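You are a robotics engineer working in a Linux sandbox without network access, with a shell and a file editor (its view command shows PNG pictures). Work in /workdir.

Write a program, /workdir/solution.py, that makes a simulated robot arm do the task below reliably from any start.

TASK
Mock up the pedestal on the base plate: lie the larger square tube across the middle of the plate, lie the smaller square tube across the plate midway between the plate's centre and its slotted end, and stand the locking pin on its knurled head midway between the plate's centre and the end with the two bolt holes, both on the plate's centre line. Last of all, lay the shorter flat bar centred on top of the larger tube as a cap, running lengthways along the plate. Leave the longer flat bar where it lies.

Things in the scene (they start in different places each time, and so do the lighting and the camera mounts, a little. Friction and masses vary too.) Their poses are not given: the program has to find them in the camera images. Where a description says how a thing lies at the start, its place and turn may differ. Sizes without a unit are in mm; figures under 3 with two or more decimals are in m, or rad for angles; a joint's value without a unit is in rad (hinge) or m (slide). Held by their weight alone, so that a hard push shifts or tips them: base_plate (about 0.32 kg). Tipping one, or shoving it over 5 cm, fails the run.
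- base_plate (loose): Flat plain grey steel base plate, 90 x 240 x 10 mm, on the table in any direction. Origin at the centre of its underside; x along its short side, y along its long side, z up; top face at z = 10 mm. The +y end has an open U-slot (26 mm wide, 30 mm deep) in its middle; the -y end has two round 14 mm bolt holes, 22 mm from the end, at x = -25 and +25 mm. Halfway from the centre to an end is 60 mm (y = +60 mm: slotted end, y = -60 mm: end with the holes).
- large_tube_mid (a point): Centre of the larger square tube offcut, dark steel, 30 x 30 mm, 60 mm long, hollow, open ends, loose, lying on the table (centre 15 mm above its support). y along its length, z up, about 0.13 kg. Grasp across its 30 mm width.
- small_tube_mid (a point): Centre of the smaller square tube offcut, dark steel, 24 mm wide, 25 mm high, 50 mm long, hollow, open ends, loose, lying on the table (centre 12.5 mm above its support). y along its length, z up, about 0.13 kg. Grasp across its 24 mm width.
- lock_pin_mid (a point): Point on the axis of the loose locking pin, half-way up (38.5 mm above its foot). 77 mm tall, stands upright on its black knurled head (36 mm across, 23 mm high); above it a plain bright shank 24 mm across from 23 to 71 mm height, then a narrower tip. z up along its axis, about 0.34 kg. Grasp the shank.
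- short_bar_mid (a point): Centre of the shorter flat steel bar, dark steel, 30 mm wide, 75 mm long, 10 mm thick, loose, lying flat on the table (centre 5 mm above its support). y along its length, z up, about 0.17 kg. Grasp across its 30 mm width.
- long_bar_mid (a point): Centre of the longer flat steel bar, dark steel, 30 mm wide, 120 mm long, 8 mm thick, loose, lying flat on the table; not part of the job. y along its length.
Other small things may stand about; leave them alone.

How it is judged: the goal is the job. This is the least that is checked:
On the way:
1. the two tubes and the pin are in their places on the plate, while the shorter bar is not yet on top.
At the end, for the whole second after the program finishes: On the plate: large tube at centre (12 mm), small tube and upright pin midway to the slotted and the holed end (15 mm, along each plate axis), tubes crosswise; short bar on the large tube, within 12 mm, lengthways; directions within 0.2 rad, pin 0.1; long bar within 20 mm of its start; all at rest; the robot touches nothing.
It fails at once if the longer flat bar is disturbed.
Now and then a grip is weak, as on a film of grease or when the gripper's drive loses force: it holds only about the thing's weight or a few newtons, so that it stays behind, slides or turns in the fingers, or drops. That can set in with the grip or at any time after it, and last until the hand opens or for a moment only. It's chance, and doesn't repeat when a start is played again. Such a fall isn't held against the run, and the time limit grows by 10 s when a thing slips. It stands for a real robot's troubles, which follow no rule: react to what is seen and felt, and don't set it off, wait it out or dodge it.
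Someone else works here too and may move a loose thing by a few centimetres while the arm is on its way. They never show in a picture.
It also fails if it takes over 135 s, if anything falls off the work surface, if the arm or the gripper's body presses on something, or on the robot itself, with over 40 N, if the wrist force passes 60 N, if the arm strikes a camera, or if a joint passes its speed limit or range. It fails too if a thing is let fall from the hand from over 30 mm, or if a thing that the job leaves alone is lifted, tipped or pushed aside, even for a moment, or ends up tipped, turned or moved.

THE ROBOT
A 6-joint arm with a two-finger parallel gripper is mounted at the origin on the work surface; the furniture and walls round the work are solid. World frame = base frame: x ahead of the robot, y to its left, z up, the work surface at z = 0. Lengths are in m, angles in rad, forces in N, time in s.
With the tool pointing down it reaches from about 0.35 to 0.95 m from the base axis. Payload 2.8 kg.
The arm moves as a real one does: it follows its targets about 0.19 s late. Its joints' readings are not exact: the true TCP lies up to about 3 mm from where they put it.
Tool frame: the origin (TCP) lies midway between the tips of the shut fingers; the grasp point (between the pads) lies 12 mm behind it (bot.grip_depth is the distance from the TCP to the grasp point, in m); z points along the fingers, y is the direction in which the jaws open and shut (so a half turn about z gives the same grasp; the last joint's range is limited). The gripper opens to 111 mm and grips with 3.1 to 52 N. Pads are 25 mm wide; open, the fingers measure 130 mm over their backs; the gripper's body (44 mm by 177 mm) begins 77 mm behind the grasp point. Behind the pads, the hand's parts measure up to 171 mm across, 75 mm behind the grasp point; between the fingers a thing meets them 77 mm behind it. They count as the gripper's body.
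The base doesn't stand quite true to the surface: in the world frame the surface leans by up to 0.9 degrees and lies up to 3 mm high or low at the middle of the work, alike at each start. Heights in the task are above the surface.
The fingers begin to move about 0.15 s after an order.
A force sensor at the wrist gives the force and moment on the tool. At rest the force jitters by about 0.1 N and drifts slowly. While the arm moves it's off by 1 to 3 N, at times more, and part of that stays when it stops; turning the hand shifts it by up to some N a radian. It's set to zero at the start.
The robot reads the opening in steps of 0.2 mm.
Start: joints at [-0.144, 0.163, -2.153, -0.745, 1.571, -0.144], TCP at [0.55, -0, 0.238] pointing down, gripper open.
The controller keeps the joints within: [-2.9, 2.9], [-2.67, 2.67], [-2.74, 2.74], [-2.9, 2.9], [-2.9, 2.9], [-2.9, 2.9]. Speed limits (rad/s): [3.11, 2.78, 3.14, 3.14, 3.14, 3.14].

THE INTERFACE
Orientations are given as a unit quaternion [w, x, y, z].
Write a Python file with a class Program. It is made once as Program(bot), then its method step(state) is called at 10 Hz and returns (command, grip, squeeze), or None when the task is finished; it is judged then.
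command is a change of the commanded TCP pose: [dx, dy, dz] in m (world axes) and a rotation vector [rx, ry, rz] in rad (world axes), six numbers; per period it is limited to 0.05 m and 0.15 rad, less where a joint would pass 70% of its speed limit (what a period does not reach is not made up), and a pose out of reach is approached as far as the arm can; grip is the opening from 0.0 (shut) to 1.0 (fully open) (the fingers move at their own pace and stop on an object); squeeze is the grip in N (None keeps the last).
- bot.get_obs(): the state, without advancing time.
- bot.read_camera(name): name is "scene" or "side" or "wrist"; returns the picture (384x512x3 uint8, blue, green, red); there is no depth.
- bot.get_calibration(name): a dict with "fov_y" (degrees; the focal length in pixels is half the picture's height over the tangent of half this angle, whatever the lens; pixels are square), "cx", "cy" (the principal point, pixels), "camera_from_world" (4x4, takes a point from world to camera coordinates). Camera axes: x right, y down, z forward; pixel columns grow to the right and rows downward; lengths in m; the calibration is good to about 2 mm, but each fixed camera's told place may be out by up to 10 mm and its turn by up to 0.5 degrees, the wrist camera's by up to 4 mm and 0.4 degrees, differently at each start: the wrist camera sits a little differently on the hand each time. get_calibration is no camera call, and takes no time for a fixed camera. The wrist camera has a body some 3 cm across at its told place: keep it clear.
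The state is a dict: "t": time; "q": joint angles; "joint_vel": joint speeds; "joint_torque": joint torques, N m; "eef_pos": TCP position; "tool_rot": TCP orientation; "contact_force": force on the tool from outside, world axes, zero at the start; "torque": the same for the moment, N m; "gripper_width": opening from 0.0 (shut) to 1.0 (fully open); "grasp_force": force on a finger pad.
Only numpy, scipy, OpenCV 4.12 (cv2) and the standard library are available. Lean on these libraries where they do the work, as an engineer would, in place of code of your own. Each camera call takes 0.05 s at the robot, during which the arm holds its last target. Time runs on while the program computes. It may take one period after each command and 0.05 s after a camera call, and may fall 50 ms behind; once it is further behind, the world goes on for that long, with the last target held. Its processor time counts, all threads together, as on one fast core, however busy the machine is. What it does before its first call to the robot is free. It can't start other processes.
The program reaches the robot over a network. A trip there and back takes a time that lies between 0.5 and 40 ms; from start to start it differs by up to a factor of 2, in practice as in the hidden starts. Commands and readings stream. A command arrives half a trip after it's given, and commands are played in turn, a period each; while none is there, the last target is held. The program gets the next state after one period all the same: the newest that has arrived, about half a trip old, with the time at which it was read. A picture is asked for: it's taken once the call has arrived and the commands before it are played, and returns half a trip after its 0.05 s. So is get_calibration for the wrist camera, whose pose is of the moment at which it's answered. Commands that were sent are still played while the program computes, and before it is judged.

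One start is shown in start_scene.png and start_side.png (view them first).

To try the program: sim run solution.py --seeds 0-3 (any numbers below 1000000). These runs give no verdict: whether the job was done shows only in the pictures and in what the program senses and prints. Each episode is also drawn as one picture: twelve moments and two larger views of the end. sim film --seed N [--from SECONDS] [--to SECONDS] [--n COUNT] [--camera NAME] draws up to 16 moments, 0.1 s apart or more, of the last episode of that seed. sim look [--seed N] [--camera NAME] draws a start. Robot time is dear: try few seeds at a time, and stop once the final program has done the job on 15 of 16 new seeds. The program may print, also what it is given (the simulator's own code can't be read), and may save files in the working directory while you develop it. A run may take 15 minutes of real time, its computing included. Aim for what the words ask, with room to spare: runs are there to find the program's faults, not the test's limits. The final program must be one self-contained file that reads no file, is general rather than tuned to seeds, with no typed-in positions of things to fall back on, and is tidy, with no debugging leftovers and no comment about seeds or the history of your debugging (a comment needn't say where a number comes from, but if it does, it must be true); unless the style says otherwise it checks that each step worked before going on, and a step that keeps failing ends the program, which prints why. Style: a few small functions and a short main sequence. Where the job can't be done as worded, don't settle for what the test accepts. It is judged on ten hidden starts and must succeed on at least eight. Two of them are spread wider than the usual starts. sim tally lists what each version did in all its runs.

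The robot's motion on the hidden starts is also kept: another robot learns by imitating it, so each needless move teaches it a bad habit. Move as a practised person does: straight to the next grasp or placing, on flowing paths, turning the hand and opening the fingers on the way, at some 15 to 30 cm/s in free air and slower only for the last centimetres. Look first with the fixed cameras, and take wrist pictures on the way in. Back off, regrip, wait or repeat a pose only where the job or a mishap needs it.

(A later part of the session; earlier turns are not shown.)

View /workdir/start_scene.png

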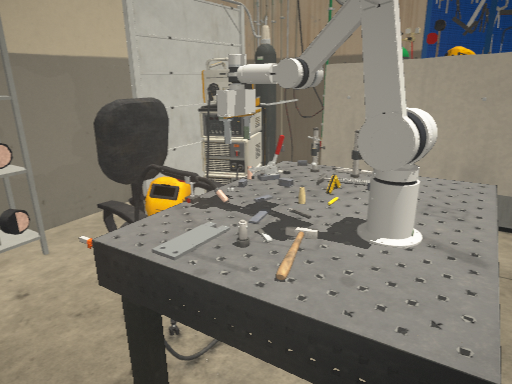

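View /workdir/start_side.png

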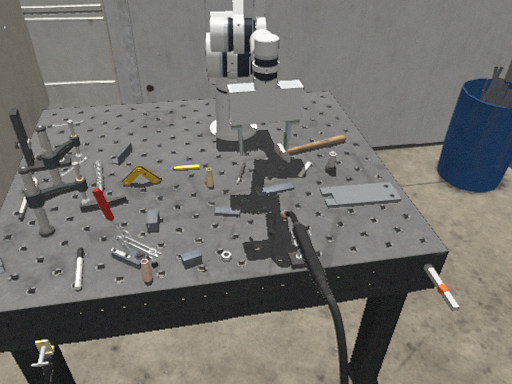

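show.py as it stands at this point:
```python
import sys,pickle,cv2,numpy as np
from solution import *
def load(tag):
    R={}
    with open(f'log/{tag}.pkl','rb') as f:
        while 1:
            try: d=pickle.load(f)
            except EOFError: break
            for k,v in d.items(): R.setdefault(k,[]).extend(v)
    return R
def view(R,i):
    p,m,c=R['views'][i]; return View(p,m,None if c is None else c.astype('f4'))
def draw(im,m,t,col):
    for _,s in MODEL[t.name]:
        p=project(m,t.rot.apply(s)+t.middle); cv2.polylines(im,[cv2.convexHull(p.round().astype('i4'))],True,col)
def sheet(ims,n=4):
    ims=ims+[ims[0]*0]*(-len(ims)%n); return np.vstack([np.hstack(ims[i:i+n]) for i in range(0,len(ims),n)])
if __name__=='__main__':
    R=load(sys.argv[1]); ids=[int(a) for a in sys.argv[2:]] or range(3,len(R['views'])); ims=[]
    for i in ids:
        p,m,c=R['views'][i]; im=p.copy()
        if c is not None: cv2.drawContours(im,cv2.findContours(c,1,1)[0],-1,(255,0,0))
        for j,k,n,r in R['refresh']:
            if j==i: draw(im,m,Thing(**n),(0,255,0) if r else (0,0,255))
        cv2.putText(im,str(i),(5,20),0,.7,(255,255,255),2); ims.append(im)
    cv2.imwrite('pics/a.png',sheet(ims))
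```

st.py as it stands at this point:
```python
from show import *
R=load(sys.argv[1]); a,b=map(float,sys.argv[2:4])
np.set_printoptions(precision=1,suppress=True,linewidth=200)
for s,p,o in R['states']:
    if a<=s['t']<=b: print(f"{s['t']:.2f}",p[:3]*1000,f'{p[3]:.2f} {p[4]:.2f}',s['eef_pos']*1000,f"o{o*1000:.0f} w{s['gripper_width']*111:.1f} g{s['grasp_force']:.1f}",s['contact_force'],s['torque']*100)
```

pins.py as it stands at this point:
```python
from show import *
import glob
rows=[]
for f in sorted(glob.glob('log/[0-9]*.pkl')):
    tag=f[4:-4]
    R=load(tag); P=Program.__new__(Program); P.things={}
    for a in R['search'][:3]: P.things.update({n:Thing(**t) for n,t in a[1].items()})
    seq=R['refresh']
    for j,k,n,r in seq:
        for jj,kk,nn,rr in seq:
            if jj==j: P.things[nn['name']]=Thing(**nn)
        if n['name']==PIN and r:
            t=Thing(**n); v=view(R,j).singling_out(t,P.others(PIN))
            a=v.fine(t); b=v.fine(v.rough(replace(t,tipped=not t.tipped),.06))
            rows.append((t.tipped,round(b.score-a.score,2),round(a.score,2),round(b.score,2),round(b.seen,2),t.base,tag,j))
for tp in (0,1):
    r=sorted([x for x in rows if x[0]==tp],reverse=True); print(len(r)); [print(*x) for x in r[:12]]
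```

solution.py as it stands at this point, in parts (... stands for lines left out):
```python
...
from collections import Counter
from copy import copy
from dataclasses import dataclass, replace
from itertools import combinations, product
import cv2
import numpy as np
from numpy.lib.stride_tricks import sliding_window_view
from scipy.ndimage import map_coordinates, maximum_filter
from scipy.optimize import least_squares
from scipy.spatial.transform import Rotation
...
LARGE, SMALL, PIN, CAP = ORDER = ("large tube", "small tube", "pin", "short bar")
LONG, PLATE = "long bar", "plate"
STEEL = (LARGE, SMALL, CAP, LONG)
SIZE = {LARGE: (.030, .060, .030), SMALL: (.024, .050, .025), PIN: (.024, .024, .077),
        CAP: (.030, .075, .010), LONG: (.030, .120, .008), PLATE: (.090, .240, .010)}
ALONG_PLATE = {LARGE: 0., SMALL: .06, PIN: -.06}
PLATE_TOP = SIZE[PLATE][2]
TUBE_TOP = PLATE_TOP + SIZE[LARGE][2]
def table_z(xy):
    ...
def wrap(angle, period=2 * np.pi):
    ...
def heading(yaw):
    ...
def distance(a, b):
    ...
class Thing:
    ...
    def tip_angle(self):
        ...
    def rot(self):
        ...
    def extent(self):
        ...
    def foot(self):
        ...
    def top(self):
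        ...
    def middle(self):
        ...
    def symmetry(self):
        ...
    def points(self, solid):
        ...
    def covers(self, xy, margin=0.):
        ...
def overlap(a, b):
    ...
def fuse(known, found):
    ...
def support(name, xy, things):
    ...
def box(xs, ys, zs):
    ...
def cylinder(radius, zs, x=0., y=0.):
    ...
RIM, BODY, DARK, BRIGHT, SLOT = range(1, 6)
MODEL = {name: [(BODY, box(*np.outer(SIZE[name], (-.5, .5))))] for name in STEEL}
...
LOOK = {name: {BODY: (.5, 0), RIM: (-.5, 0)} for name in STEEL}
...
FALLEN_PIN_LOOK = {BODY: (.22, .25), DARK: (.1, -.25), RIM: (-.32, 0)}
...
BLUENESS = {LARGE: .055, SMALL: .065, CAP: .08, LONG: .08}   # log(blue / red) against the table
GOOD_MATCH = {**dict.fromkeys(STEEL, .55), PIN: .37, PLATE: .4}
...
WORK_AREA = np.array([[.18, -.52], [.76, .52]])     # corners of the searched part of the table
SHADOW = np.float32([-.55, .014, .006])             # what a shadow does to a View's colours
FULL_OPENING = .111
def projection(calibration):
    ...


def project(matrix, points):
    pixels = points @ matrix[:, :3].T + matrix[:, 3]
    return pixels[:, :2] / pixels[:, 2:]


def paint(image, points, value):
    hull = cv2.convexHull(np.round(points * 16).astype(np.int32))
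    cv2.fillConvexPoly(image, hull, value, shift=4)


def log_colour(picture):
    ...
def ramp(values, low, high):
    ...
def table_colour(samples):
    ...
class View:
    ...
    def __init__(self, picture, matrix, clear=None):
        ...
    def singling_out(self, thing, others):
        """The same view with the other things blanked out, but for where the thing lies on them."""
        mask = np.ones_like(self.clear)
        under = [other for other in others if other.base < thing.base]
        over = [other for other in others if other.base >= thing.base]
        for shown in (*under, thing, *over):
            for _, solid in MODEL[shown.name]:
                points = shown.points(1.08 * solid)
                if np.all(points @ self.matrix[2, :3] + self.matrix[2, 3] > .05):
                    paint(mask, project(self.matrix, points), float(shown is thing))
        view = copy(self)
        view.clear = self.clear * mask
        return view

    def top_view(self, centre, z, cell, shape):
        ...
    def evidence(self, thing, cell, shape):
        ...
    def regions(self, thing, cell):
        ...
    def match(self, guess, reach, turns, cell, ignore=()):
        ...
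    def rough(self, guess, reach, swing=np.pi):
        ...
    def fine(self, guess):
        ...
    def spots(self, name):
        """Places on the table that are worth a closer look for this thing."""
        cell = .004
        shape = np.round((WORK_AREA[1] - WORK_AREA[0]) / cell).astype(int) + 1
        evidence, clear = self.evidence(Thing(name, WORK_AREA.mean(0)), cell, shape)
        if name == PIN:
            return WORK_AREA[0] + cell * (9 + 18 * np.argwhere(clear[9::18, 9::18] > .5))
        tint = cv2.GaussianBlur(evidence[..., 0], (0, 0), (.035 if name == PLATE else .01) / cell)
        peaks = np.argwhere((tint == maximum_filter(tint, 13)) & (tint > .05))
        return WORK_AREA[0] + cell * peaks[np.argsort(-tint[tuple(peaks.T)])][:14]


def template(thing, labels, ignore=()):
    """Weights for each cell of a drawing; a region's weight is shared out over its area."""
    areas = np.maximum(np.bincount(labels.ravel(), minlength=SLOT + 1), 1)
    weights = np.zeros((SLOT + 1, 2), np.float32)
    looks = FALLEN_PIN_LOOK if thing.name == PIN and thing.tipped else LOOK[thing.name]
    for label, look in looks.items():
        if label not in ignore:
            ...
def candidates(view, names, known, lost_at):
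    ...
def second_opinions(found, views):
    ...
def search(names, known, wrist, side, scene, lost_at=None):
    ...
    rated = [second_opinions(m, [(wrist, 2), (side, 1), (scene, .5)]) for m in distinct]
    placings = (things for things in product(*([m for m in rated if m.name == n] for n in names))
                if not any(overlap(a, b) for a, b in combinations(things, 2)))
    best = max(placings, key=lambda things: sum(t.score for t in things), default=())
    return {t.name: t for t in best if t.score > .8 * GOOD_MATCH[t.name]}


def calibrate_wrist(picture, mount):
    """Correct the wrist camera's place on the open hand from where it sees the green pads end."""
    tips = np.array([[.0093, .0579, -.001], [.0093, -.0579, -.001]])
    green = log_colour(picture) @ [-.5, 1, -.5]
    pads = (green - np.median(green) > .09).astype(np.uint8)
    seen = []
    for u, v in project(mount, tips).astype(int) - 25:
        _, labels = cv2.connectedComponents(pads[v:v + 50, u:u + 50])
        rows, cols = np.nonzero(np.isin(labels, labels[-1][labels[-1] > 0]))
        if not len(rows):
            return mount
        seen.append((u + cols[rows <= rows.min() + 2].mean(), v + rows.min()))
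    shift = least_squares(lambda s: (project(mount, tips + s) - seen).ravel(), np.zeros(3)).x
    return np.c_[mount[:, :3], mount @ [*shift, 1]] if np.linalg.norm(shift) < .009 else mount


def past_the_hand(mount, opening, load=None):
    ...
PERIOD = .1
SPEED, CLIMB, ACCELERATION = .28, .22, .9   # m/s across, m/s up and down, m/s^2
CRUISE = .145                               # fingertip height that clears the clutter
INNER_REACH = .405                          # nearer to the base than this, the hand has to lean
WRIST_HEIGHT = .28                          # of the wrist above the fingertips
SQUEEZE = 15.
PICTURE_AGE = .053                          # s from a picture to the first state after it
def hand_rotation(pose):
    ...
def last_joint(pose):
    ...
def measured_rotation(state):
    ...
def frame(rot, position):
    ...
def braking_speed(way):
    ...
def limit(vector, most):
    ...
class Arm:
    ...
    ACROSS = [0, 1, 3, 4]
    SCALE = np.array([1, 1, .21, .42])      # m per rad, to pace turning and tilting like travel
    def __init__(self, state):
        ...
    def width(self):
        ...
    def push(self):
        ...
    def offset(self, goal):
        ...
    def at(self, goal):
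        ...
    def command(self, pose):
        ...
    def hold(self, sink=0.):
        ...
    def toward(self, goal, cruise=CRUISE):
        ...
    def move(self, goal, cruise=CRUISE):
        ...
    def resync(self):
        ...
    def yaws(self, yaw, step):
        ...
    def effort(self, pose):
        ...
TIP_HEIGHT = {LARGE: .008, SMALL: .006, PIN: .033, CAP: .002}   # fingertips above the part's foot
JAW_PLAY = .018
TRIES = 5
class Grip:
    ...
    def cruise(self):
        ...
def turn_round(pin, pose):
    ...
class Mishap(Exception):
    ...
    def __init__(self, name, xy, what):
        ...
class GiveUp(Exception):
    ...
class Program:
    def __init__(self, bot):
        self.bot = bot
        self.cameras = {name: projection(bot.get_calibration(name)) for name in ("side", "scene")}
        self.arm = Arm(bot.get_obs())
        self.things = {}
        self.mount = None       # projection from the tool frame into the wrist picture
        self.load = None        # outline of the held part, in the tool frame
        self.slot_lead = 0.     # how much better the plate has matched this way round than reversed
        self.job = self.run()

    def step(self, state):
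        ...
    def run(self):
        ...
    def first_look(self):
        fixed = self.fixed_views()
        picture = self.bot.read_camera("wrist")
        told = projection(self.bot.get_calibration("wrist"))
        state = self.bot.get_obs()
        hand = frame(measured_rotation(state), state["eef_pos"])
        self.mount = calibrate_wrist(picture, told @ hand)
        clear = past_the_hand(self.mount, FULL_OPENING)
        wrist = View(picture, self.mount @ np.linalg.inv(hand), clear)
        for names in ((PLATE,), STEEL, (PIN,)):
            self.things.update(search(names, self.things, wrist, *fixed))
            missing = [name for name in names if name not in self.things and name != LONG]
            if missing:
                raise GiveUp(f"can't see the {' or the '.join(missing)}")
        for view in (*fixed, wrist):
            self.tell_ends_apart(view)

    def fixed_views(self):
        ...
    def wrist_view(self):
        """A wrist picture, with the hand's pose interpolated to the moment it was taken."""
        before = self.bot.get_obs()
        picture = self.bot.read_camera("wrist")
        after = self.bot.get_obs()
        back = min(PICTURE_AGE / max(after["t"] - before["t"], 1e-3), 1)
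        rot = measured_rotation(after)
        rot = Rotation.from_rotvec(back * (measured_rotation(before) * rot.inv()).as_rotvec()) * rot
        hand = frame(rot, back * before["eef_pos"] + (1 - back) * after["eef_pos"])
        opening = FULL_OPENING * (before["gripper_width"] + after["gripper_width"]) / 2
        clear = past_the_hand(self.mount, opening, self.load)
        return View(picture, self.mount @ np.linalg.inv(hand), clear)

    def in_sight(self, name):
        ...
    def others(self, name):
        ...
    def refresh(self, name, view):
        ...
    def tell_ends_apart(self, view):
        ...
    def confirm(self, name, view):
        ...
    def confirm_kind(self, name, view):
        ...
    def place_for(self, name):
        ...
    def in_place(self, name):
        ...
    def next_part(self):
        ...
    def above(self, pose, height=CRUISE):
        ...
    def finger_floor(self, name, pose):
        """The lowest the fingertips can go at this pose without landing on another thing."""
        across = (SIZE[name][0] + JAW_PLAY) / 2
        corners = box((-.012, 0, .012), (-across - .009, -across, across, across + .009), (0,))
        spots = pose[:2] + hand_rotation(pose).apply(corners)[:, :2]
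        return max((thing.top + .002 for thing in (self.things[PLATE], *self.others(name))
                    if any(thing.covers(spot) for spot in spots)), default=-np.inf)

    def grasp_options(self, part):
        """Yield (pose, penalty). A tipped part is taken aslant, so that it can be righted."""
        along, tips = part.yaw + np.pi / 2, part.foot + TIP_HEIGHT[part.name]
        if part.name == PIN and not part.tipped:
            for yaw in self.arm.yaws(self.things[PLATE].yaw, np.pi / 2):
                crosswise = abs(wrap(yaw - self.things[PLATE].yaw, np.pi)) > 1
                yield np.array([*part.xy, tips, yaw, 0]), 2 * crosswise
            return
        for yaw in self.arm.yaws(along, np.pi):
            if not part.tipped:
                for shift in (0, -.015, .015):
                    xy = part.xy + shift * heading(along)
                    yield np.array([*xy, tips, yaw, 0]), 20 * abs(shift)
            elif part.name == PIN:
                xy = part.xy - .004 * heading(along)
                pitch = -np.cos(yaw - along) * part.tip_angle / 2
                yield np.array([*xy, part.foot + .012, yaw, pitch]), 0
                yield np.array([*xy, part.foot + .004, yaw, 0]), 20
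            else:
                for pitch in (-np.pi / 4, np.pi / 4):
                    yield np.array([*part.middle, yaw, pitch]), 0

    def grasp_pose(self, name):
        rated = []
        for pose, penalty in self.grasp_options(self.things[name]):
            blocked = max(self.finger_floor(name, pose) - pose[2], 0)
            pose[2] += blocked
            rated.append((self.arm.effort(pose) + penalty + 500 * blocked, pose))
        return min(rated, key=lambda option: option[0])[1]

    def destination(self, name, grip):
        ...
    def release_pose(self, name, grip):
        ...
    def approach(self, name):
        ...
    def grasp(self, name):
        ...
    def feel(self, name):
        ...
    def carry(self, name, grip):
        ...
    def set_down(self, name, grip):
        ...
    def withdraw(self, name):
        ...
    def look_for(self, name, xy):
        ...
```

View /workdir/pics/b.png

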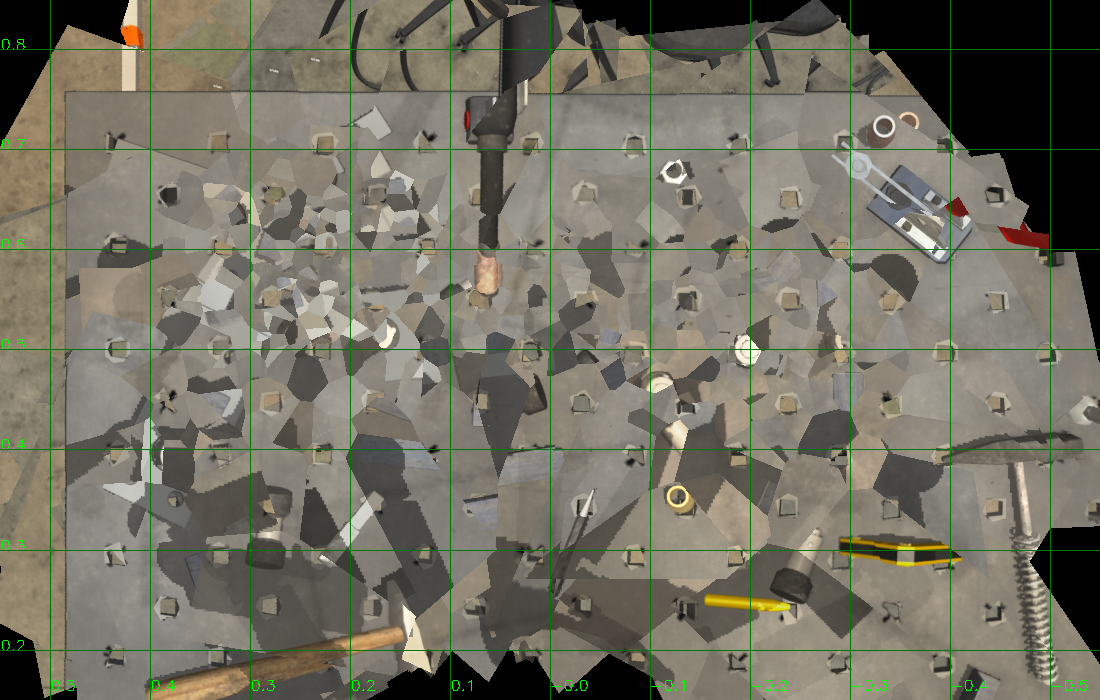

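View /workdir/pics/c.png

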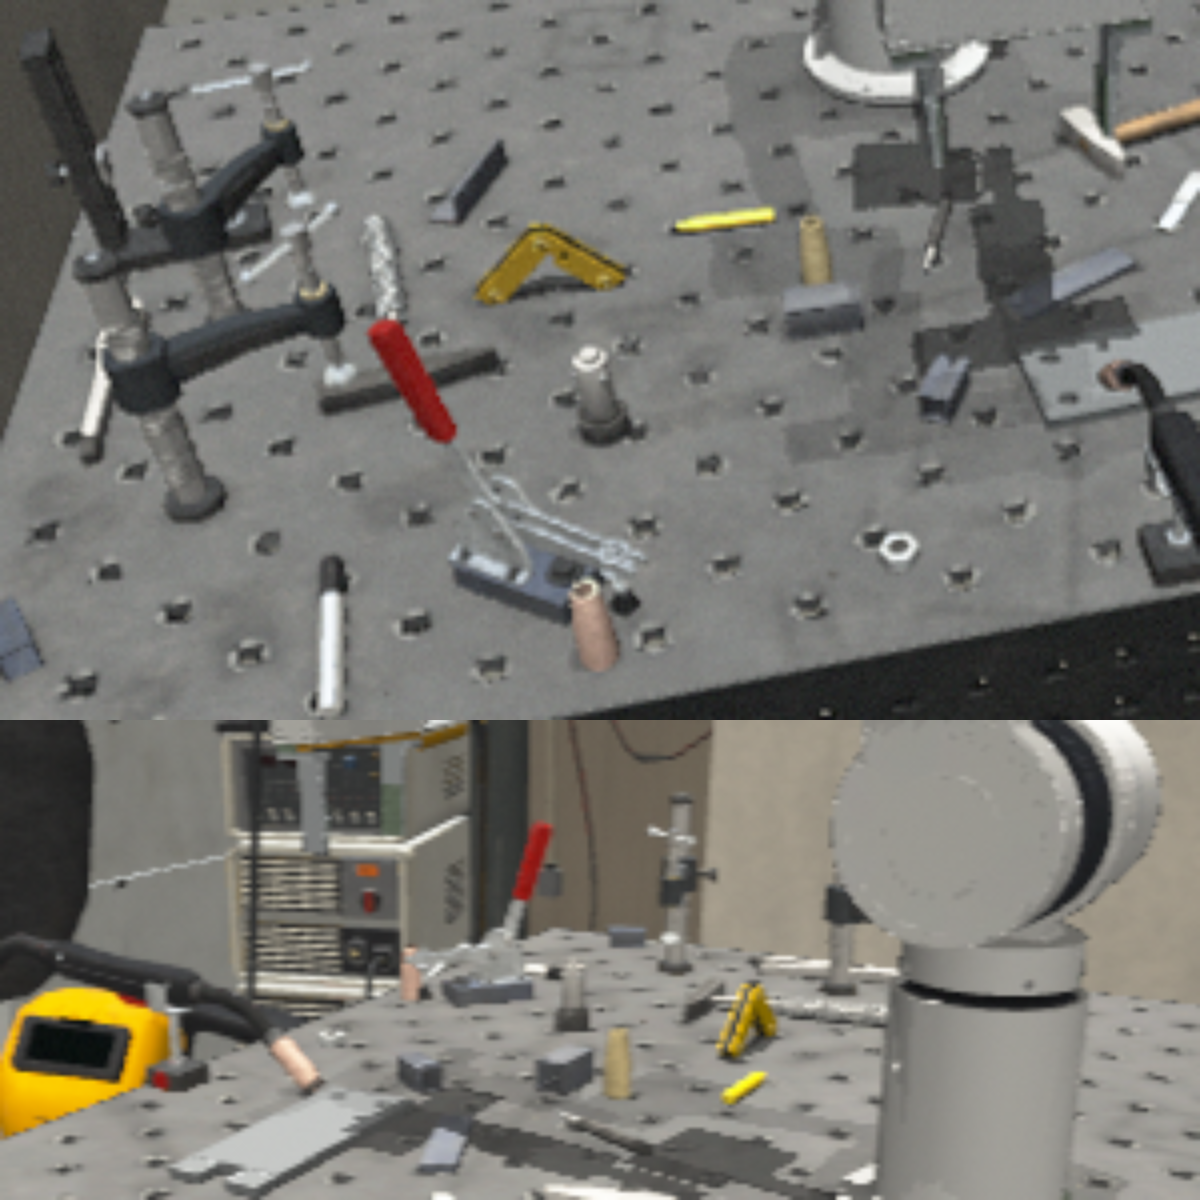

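```bash
cd /workdir && cat > tri.py <<'E'
from show import *
R=load('75842225'); ms=[R['views'][0][1],R['views'][1][1]]
def tri(a,b):
    a=np.array(a)/4+(0,120); b=(np.array(b)-(0,720))/4+(150,110)
    r=least_squares(lambda p:np.r_[project(ms[0],p[None])[0]-a,project(ms[1],p[None])[0]-b],[.5,0,0]); return r.x.round(3),r.fun.round(1)
print('handle top',tri((385,325),(542,825)),'bottom',tri((445,438),(523,898)))
print('brass top',tri((812,220),(618,1030)),'square',tri((540,228),(752,985)),'torch tip',tri((1108,376),(315,1085)))
ims=[]
for tag,i in (('75842225',2),('75842225',4),('75842225',6),('64737894',11),('64737894',18),('64737894',19),('64737894',20),('64737894',26)):
    R=load(tag); v=view(R,i); b=v.colour[...,1]
    im=R['views'][i][0].copy(); im[b<-.15]=(0,255,255); im[b<-.25]=(0,0,255); im[b<-.4]=(255,0,255); ims.append(im)
cv2.imwrite('pics/a.png',sheet(ims))
E
python3 tri.py
```

View /workdir/pics/a.png

```text
handle top (array([ 0.602, -0.426,  0.2  ]), array([ 0.1,  0.1,  0.1, -0.2])) bottom (array([ 0.618, -0.408,  0.114]), array([ 0.,  0.,  0., -0.]))
brass top (array([ 0.359, -0.139,  0.056]), array([ 0.1,  0.2,  0.2, -0.2])) square (array([ 0.311, -0.355,  0.057]), array([-0.1, -0.2, -0.2,  0.2])) torch tip (array([0.569, 0.055, 0.021]), array([ 0.8,  0.6,  1.1, -0.7]))
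```

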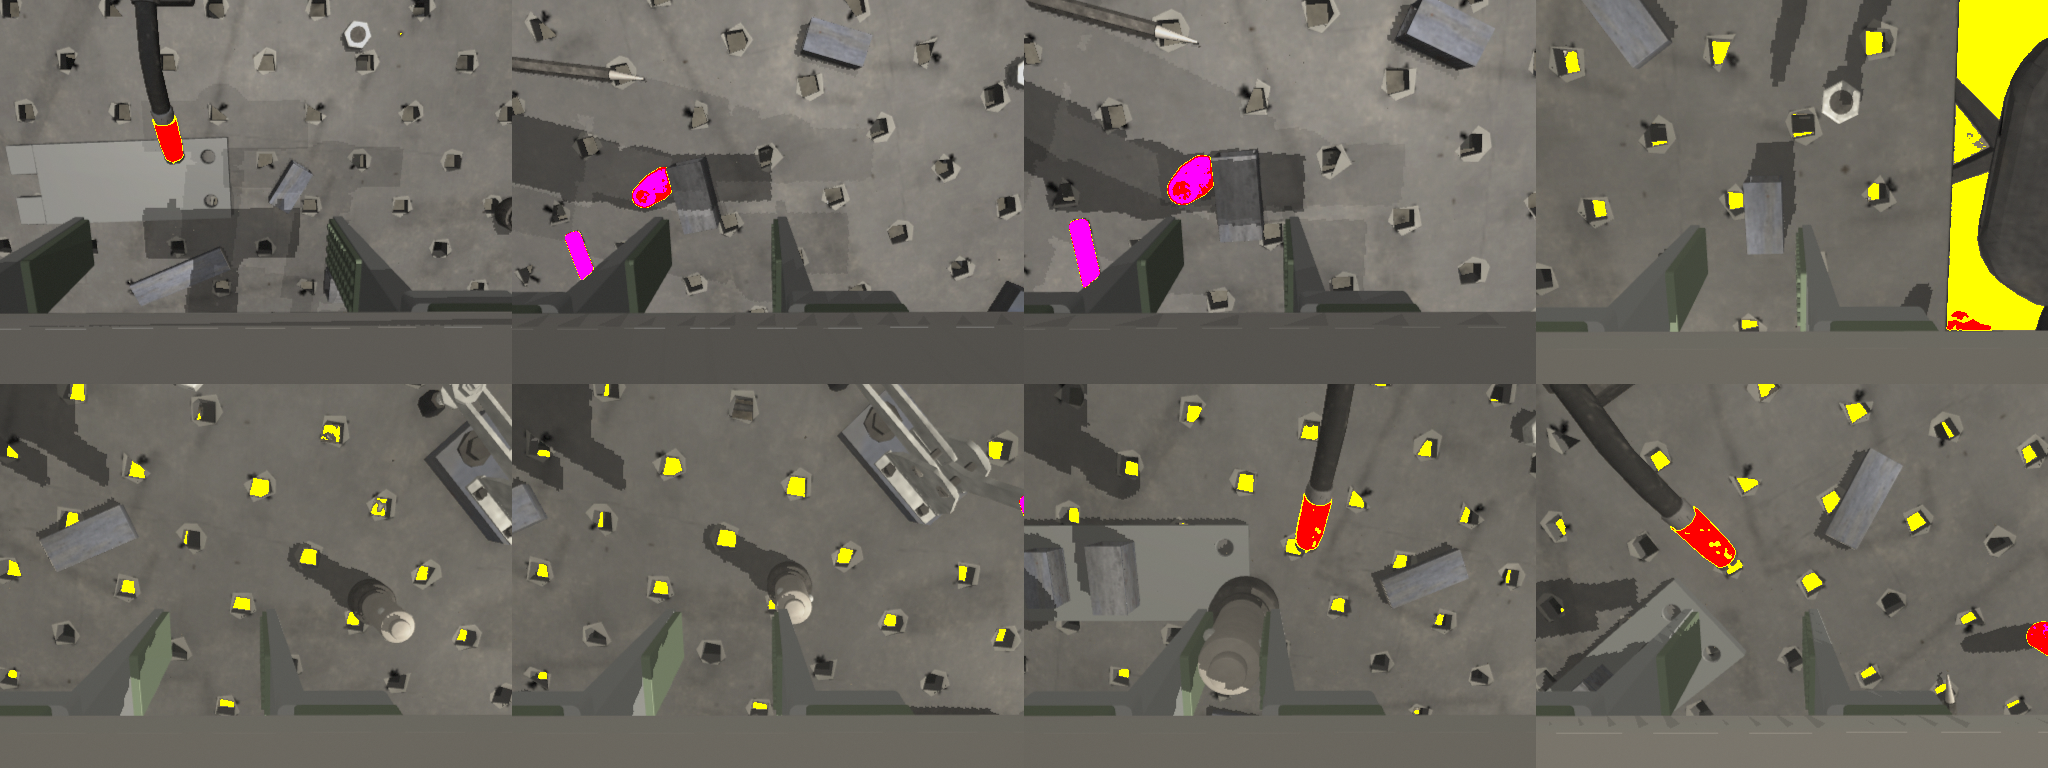

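```bash
cd /workdir && python3 - <<'E'
s=open('solution.py').read()
def rep(a,b):
    global s
    assert s.count(a)==1,(s.count(a),a); s=s.replace(a,b)
rep('''        return WORK_AREA[0] + cell * peaks[np.argsort(-tint[tuple(peaks.T)])][:14]

''','''        return WORK_AREA[0] + cell * peaks[np.argsort(-tint[tuple(peaks.T)])][:14]

    def carve(self, points, slack):
        """The points that may lie in a brass, copper, yellow or red tool, within `slack` pixels."""
        maybe = np.uint8((self.colour[..., 1] < -.25) | (self.clear < 1))
        maybe = cv2.dilate(maybe, np.ones((2 * slack + 1, 2 * slack + 1)))
        shown = map_coordinates(maybe, project(self.matrix, points).T[::-1], order=0, cval=1)
        return points[(shown > 0) | (depth(self.matrix, points) < .05)]

''')
rep('''def paint(image''','''def depth(matrix, points):
    return points @ matrix[2, :3] + matrix[2, 3]


def paint(image''')
rep('''np.all(points @ self.matrix[2, :3] + self.matrix[2, 3] > .05)''','''np.all(depth(self.matrix, points) > .05)''')
rep('''def calibrate_wrist(''','''def find_clutter(views):
    """Points that fill the coloured tools standing about, generously; wrist views trim them."""
    (x0, y0), (x1, y1) = WORK_AREA
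    points = np.mgrid[x0:x1:.005, y0:y1:.005, .005:.15:.008].reshape(3, -1).T
    for view in views:
        points = view.carve(points, 5)
    return points


def calibrate_wrist(''')
rep('''        self.load = None        # outline of the held part, in the tool frame
''','''        self.load = None        # outline of the held part, in the tool frame
        self.clutter = None     # points that the hand should keep away from
''')
rep('''        for view in (*fixed, wrist):
            self.tell_ends_apart(view)
''','''        for view in (*fixed, wrist):
            self.tell_ends_apart(view)
        self.clutter = wrist.carve(find_clutter(fixed), 3)
''')
rep('''        return View(picture, self.mount @ np.linalg.inv(hand), clear)

''','''        view = View(picture, self.mount @ np.linalg.inv(hand), clear)
        self.clutter = view.carve(self.clutter, 3)
        return view

''')
rep('''    def grasp_options(self, part):''','''    def crowding(self, name, pose):
        """How many points of clutter lie in the way of the open fingers and the hand's body."""
        near = self.clutter[np.abs(self.clutter[:, :2] - pose[:2]).max(1) < .12]
        x, y, back = np.abs(local := hand_rotation(pose).inv().apply(near - pose[:3])).T
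        fingers = (x < .015) & (y < (SIZE[name][0] + JAW_PLAY) / 2 + .012 + .12 * back)
        body = (x < .025) & (y < .092) & (back > .085)
        return np.sum((fingers | body) & (local[:, 2] < 0))

    def grasp_options(self, part):''')
rep('''                for shift in (0, -.015, .015):
''','''                for shift in part.extent[1] * np.array([0, -.2, .2, -.33, .33, -.45, .45]):
''')
rep('''            rated.append((self.arm.effort(pose) + penalty + 500 * blocked, pose))
''','''            penalty += 500 * blocked + .2 * self.crowding(name, pose)
            rated.append((self.arm.effort(pose) + penalty, pose))
''')
open('solution.py','w').write(s)
E
cat > cl.py <<'E'
from show import *
import time,glob
ims=[]
for tag in ('75842225','64737894','75848624','75842196','75826779','44938944'):
    R=load(tag); V=[view(R,i) for i in range(3)]
    t=time.process_time(); c=V[2].carve(find_clutter(V[:2]),3); t=time.process_time()-t
    im=np.full((320,550,3),255,'u1')
    def put(c,col):
        for p in c: cv2.circle(im,(int(275-p[1]*500),int(400-p[0]*500)),1,col,-1)
    put(c,(200,200,200)); n=len(c)
    t2=time.process_time()
    for i in range(3,len(R['views'])):
        if R['views'][i][2] is not None: c=view(R,i).carve(c,3)
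    put(c,(0,0,255)); print(tag,n,len(c),round(t,3)); ims.append(cv2.rectangle(im,(0,0),(549,319),0))
cv2.imwrite('pics/a.png',sheet(ims,3))
E
python3 cl.py
```

View /workdir/pics/a.png

```text
75842225 14565 13116 0.209
64737894 13623 11998 0.14
75848624 8163 5519 0.186
75842196 12977 12513 0.189
75826779 12730 11344 0.183
44938944 10628 9978 0.233
```

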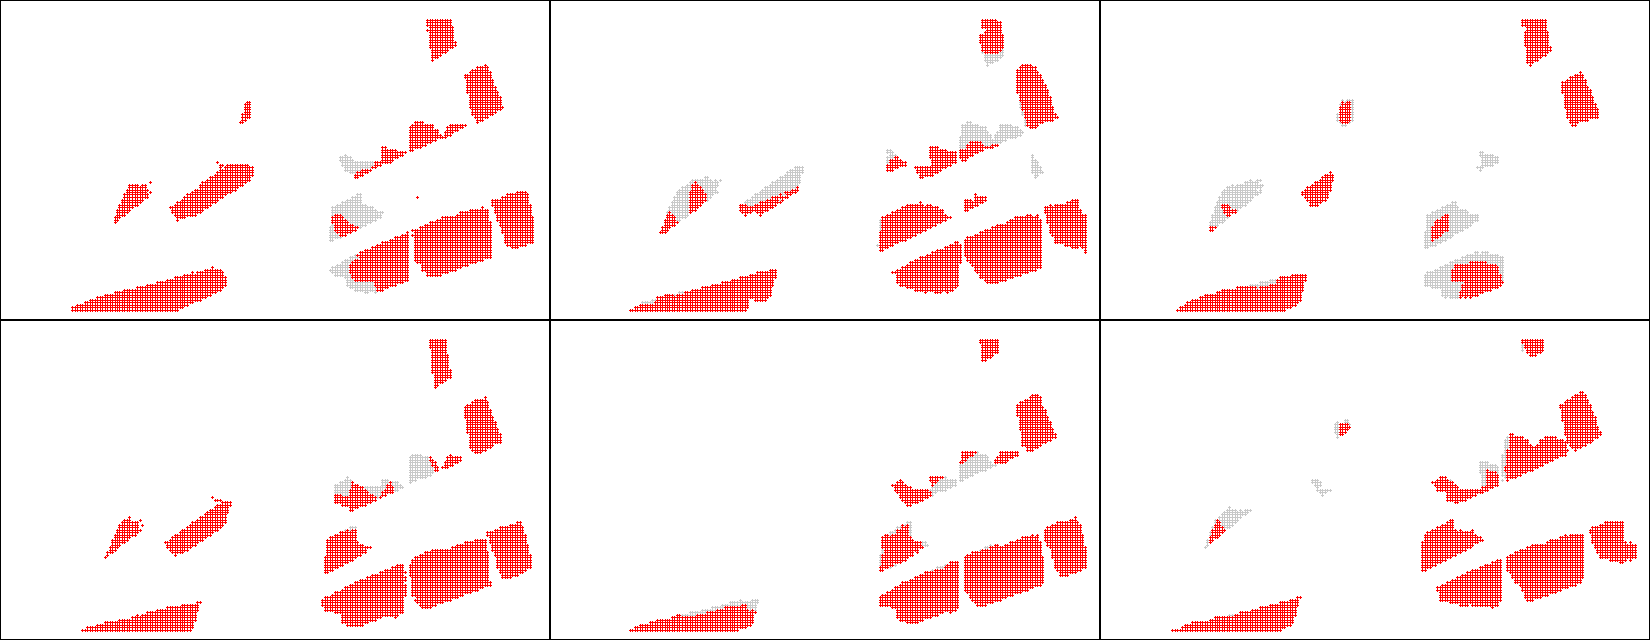

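```bash
cd /workdir && python3 - <<'E'
s=open('solution.py').read()
def rep(a,b):
    global s
    assert s.count(a)==1,(s.count(a),a); s=s.replace(a,b)
rep('''x0:x1:.005, y0:y1:.005, .005:.15:.008]''','''x0:x1:.004, y0:y1:.004, .008:.055:.009]''')
rep('''        """How many points of clutter lie in the way of the open fingers and the hand's body."""
        near = self.clutter[np.abs(self.clutter[:, :2] - pose[:2]).max(1) < .12]
        x, y, back = np.abs(local := hand_rotation(pose).inv().apply(near - pose[:3])).T
        fingers = (x < .015) & (y < (SIZE[name][0] + JAW_PLAY) / 2 + .012 + .12 * back)
        body = (x < .025) & (y < .092) & (back > .085)
        return np.sum((fingers | body) & (local[:, 2] < 0))
''','''        """How many points of clutter lie in the way of the open fingers."""
        x, y, z = ((self.clutter - pose[:3]) @ hand_rotation(pose).as_matrix()).T
        backs = (SIZE[name][0] + JAW_PLAY) / 2 + .011 - .12 * z
        return np.sum((np.abs(x) < .014) & (np.abs(y) < backs) & (z < 0))
''')
open('solution.py','w').write(s)
E
python3 cl.py
cat > cl2.py <<'E'
from show import *
import glob,time
for f in sorted(glob.glob('log/[0-9]*.pkl')):
    tag=f[4:-4]; R=load(tag); V=[view(R,i) for i in range(3)]
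    P=Program.__new__(Program); P.clutter=V[2].carve(find_clutter(V[:2]),3); o=[]; last=2
    for j,k,n,r in R['refresh']:
        while last<j:
            last+=1
            if R['views'][last][2] is not None: P.clutter=view(R,last).carve(P.clutter,3)
        t=Thing(**n)
        if r and not t.base and t.name!=PLATE and not t.tipped:
            a=t.yaw+np.pi/2
            c=[P.crowding(t.name,np.array([*(t.xy+s*t.extent[1]*heading(a)),t.foot+TIP_HEIGHT[t.name],a,0])) for s in(-.45,-.33,-.2,0,.2,.33,.45)]
            if c[3]: print(tag,j,t.name,t.xy.round(3),*c)
E
python3 cl2.py
```

View /workdir/pics/a.png

```text
75842225 14026 12529 0.1
64737894 11879 11686 0.056
75848624 7345 5137 0.066
75842196 12311 12203 0.053
75826779 12777 11423 0.065
44938944 9032 8859 0.058
75842225 4 large tube [ 0.375 -0.15 ] 74 112 139 191 232 235 163
75842225 5 large tube [ 0.374 -0.15 ] 51 82 112 181 233 232 162
75842225 6 large tube [ 0.375 -0.15 ] 3 7 27 118 209 216 150
78847101 6 small tube [ 0.402 -0.172] 0 0 0 2 55 123 207
```

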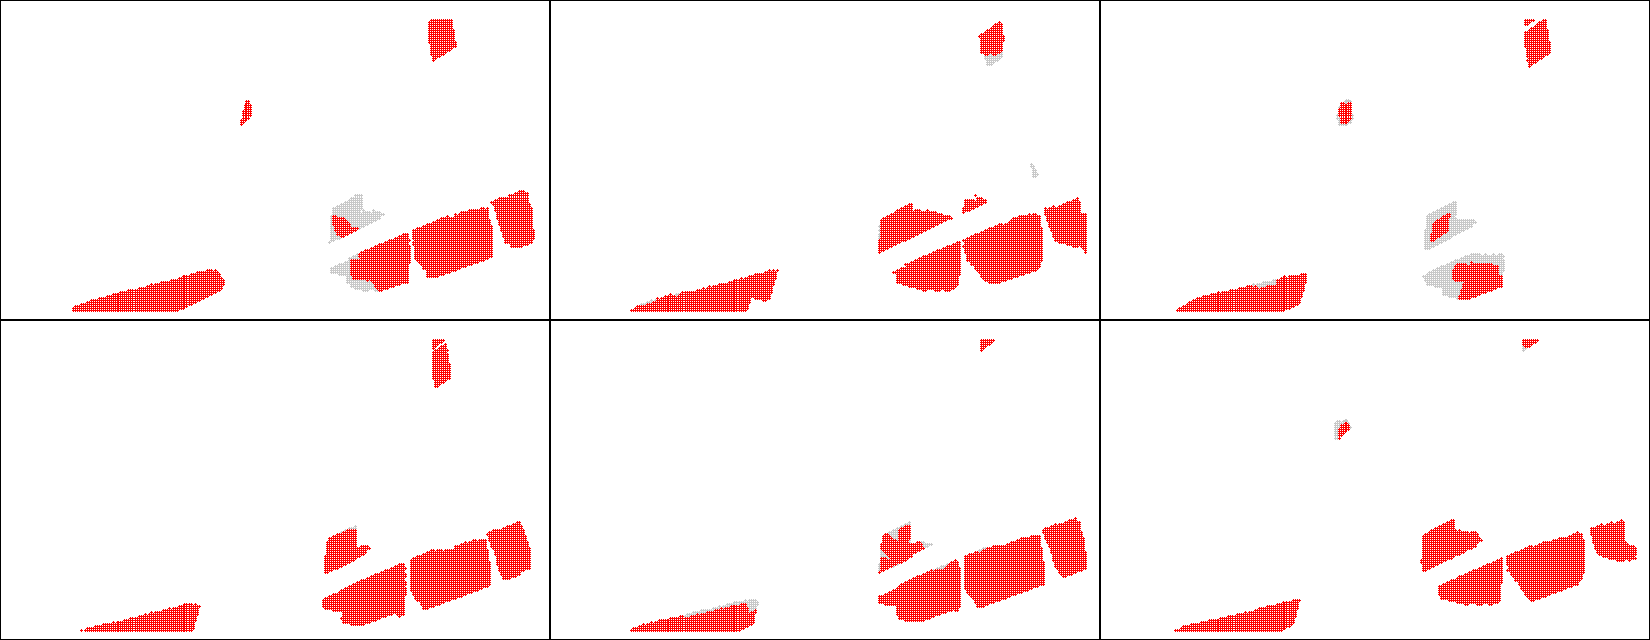

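```bash
cd /workdir && sed -i 's/points = view.carve(points, 5)/points = view.carve(points, 6)/' solution.py && python3 mkdev.py && sim run dev.py --seeds 24 | grep -v -E "search \[2,"
```

```text
seed 24: ran (34.2 s, 1.43 s of it while the program computed)
  peaks (forces smoothed over 0.04 s; joint_speed as a share of its limit): {'wrist_N': 15.18, 'joint_speed': 0.45}; upsets: ['large_tube was moved 35 mm at 1.9 s']
  printed:
    log 5751612
     2.7 v3 False KEPT large tube [ 418. -143.] yaw -0.04 base 0.00 s0.81/1.00 d0  20ms
    At 2.7 s the large tube is not where it should be.
     3.3 v4 True large tube [ 375. -150.] yaw -0.11 base 0.00 s0.92/1.00 d44  32ms
     3.5 v5 True large tube [ 375.  -150.7] yaw -0.12 base 0.00 s0.91/0.99 d1  12ms
     4.2 v6 True large tube [ 375.  -150.1] yaw -0.10 base 0.00 s0.91/1.00 d1  8ms
    At 5.8 s the large tube has slipped from the fingers.
     6.3 v7 True large tube [ 375.5 -150.1] yaw -0.10 base 0.00 s0.91/1.00 d1  4ms
     7.0 v8 True large tube [ 376.1 -150.1] yaw -0.10 base 0.00 s0.91/1.00 d1  4ms
     10.0 v9 True plate [525.6 126.2] yaw 0.04 base 0.00 s0.77/0.76 d2  12ms
     12.4 v10 True plate [525.6 126.2] yaw 0.04 base 0.00 s0.75/0.88 d0  12ms
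     12.4 v10 True large tube [526.6 126.2] yaw 1.61 base 0.01 s0.83/1.00 d1 err [1. 0.] 0.00 4ms
     12.8 v11 True small tube [523. -58.] yaw 1.06 base 0.00 s0.94/1.00 d2  4ms
     13.6 v12 True small tube [523. -58.] yaw 1.05 base 0.00 s0.94/0.94 d0  8ms
     15.9 v13 True plate [525.6 126.7] yaw 0.04 base 0.00 s0.74/0.66 d1  12ms
     18.5 v14 True plate [525.6 127.6] yaw 0.05 base 0.00 s0.72/0.78 d1  16ms
     18.5 v14 True small tube [525.2 186.7] yaw 1.63 base 0.01 s0.84/0.95 d2 err [ 2.3 -0.9] 0.02 8ms
     18.5 v14 True large tube [527.3 126.9] yaw 1.62 base 0.01 s0.81/0.98 d1 err [ 1.7 -0.8] 0.01 4ms
     20.0 v15 True pin [ 490. -312.] yaw 0.00 base 0.00 s0.71/1.00 d15  8ms
     20.5 v16 True pin [ 490. -312.] yaw 0.00 base 0.00 s0.61/0.87 d0  4ms
     23.7 v17 True plate [525.9 127.9] yaw 0.04 base 0.00 s0.75/0.52 d0  20ms
     25.9 v18 True plate [525.9 127.9] yaw 0.04 base 0.00 s0.69/0.58 d0  12ms
     25.9 v18 True pin [530.5  68. ] yaw 1.61 base 0.01 s0.64/0.98 d2 err [2.2 0. ] 0.00 4ms
     25.9 v18 True large tube [527.3 126.9] yaw 1.61 base 0.01 s0.77/0.79 d0 err [ 1.4 -1.1] -0.00 8ms
     25.9 v18 True small tube [525.2 186.7] yaw 1.62 base 0.01 s0.79/1.00 d0 err [ 1.7 -1.2] 0.01 4ms
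     27.5 v19 True short bar [475. 375.] yaw 0.89 base 0.00 s0.88/1.00 d17  28ms
     30.4 v20 None KEPT plate [525.9 127.9] yaw 0.04 base 0.00 s0.69/0.58 d0  28ms
     30.4 v20 True large tube [527.9 128.1] yaw 1.61 base 0.01 s0.83/0.97 d1 err [2.  0.1] -0.00 8ms
     32.6 v21 None KEPT plate [525.9 127.9] yaw 0.04 base 0.00 s0.69/0.58 d0  20ms
     32.6 v21 True short bar [529.9 131.1] yaw 0.06 base 0.04 s0.71/0.75 d4 err [2. 3.] 0.02 4ms
     32.6 v21 None KEPT large tube [527.9 128.1] yaw 1.61 base 0.01 s0.83/0.97 d0 err [2.  0.1] -0.00 8ms
     32.6 v21 None KEPT small tube [525.2 186.7] yaw 1.62 base 0.01 s0.79/1.00 d0 err [ 1.7 -1.2] 0.01 4ms
     32.6 v21 True pin [531.9  68.7] yaw 1.61 base 0.01 s0.70/0.99 d1 err [3.6 0.7] 0.00 4ms
    The pedestal is built.
seed 24 drawn, picture: /workdir/pics/film_46_24.png
1 run
```

```bash
cd /workdir && python3 st.py 5751612 3.3 7.2 | cut -c1-110; python3 show.py 5751612 6 7 8 9 17 18 20 21
```

View /workdir/pics/a.png

```text
3.30 [ 418. -143.  165.] 1.42 0.00 [ 415.5 -138.5  163.5] o48 w48.0 g0.0 [ 0.2 -0.6  0.8] [-3.   3.9  1.3]
3.55 [ 411.2 -147.2  154.2] 1.42 0.00 [ 417.9 -142.7  165.4] o48 w48.0 g0.0 [ 0.1 -0.5  0. ] [ 0.6 -3.3 -1.2]
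3.81 [ 396.2 -158.2  145.1] 1.43 0.00 [ 413.8 -147.2  156.8] o48 w48.0 g0.0 [ 0.2  0.7 -0.2] [ 2.3 -0.9  0.5]
3.91 [ 380.8 -170.3  127.2] 1.44 0.00 [ 408.8 -150.6  153.1] o48 w48.0 g0.0 [0.7 0.6 0.5] [ 5.4 -2.6 -0.3]
4.01 [ 372.5 -176.8  105.2] 1.45 0.00 [ 399.2 -159.7  146.2] o48 w48.0 g0.0 [-0.4 -0.6 -0.5] [ 2.5 -0.6  1.4]
4.11 [ 371.7 -177.5   83.2] 1.45 0.00 [ 388.2 -170.   131.9] o48 w48.0 g0.0 [-1.5  0.3  0.8] [-3.1  3.9 -0.4]
4.21 [ 371.7 -177.5   61.2] 1.45 0.00 [ 380.3 -176.5  111.2] o48 w48.0 g0.0 [-0.8  0.8  0.7] [-3.   4.8 -2.8]
4.40 [ 373.1 -169.9   42.1] 1.47 0.00 [ 372.1 -177.1   68.3] o48 w48.0 g0.0 [-1.1  1.1 -1.8] [ 1.6  5.8 -2. ]
4.50 [ 373.1 -169.8   29.1] 1.47 0.00 [ 372.2 -177.2   57.8] o48 w48.0 g0.0 [0.6 0.3 0.2] [-0.5 -0.3  1.1]
4.60 [ 373.1 -169.8   20.3] 1.47 0.00 [ 373.1 -176.6   46.4] o48 w48.0 g0.0 [-1.4  0.2  0.9] [ 0.2 -1.4  1.3]
4.70 [ 373.1 -169.8   14.3] 1.47 0.00 [ 370.5 -173.4   31.8] o48 w48.0 g0.0 [-0.1  1.4 -1. ] [0.1 1.1 0.9]
4.80 [ 373.1 -169.8   10.2] 1.47 0.00 [ 367.7 -170.8   20.7] o48 w48.0 g0.0 [-0.9  0.5 -0.3] [1.3 3.2 0.7]
4.90 [ 373.1 -169.8    7.4] 1.47 0.00 [ 367.4 -170.4   14.1] o48 w48.0 g0.0 [-0.7 -0.1 -1.7] [ 0.9  1.6 -2.8]
5.00 [ 373.1 -169.8    6.2] 1.47 0.00 [ 369.1 -170.8   10.6] o48 w48.0 g0.0 [ 0.7 -0.1  0.7] [-1.5  1.1 -1.2]
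5.10 [ 373.1 -169.8    6.2] 1.47 0.00 [ 371.1 -170.6    8.6] o0 w48.0 g0.0 [-0.3  0.2  0.4] [-1.3 -0.6 -0.2]
5.20 [ 373.1 -169.8    6.2] 1.47 0.00 [ 372.2 -170.3    7.6] o0 w47.5 g0.0 [-0.1  0.2 -0. ] [-0.  -1.4 -0.6]
5.30 [ 373.1 -169.8    6.2] 1.47 0.00 [ 373.  -170.     7.4] o0 w38.5 g0.0 [-0.1  0.3 -0.2] [-2.  -1.5  1.3]
5.40 [ 373.1 -169.8    6.2] 1.47 0.00 [ 373.5 -170.     7.5] o0 w30.3 g14.8 [-0.1 -0.6 -0.3] [0.8 4.1 0.5]
5.50 [ 373.1 -169.8   17. ] 1.47 0.00 [ 373.7 -170.     7.5] o0 w30.3 g14.8 [-0.9 -0.4  1.8] [-6.9 10.   1.2]
5.60 [ 373.1 -169.8   38.6] 1.47 0.00 [ 373.8 -170.1    8.2] o0 w30.1 g3.9 [ 0.3 -0.5 -1.2] [-2.7 -5.2 -1. ]
5.70 [ 373.1 -169.8   60.6] 1.47 0.00 [ 373.9 -170.1   14.9] o0 w30.1 g2.5 [ 0.4  0.3 -1.5] [ 2.3  2.8 -0.9]
5.80 [ 373.1 -169.8   82.6] 1.47 0.00 [ 375.1 -171.    33.2] o0 w22.3 g0.0 [ 1.2  1.1 -1.4] [ 0.4  1.5 -0.7]
5.90 [ 373.1 -169.8  104.6] 1.47 0.00 [ 377.  -172.4   56.5] o48 w3.5 g0.0 [-0.1  2.2  1.1] [-0.8 -1.7 -1.1]
6.00 [ 374.8 -170.8  126.6] 1.47 0.00 [ 377.3 -172.5   79.4] o48 w1.1 g0.0 [ 0.6 -0.2 -0.2] [ 0.3 -1.9  0.2]
6.10 [ 375.1 -171.   148.6] 1.47 0.00 [ 375.1 -171.   100.3] o48 w10.2 g0.0 [ 0.6  0.  -0.2] [ 2.4  3.1 -0.9]
6.20 [ 375.1 -171.   161.9] 1.47 0.00 [ 376.  -171.7  122.4] o48 w21.9 g0.0 [-1.9 -0.9 -0.5] [ 1.   0.8 -0.8]
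6.30 [ 375.1 -171.   165. ] 1.47 0.00 [ 377.3 -172.6  143.9] o48 w34.3 g0.0 [0.5 0.3 0.4] [ 0.9 -1.2 -0.3]
6.48 [ 373.6 -169.8  157.3] 1.47 0.00 [ 377.7 -172.9  164.8] o48 w47.5 g0.0 [-0.4 -0.   0.8] [ 1.  -0.5  0.6]
6.58 [ 373.6 -169.8  138.9] 1.47 0.00 [ 377.  -172.4  164.7] o48 w48.0 g0.0 [0.5 0.  1.1] [-0.8  1.6 -0.3]
6.68 [ 373.6 -169.8  116.9] 1.47 0.00 [ 379.1 -173.4  160.5] o48 w48.0 g0.0 [-0.5  0.4  1.1] [ 1.   0.1 -0.9]
6.78 [ 373.6 -169.8   94.9] 1.47 0.00 [ 379.9 -173.8  145.8] o48 w48.0 g0.0 [-1.7 -0.1 -0.8] [-0.   0.8 -0.1]
6.88 [ 373.6 -169.8   72.9] 1.47 0.00 [ 379.5 -173.5  123.9] o48 w48.0 g0.0 [ 1.7 -0.6 -0.9] [-1.5 -0.8  0.3]
6.98 [ 373.6 -169.8   50.9] 1.47 0.00 [ 378.9 -173.1  100.5] o48 w48.0 g0.0 [-0.4  0.7  1.4] [-0.3  0.8 -1.7]
7.17 [ 374.1 -169.8   35.1] 1.47 0.00 [ 375.6 -170.7   58. ] o48 w48.0 g0.0 [ 1.7 -2.1 -2.1] [2.4 2.7 0.3]
```

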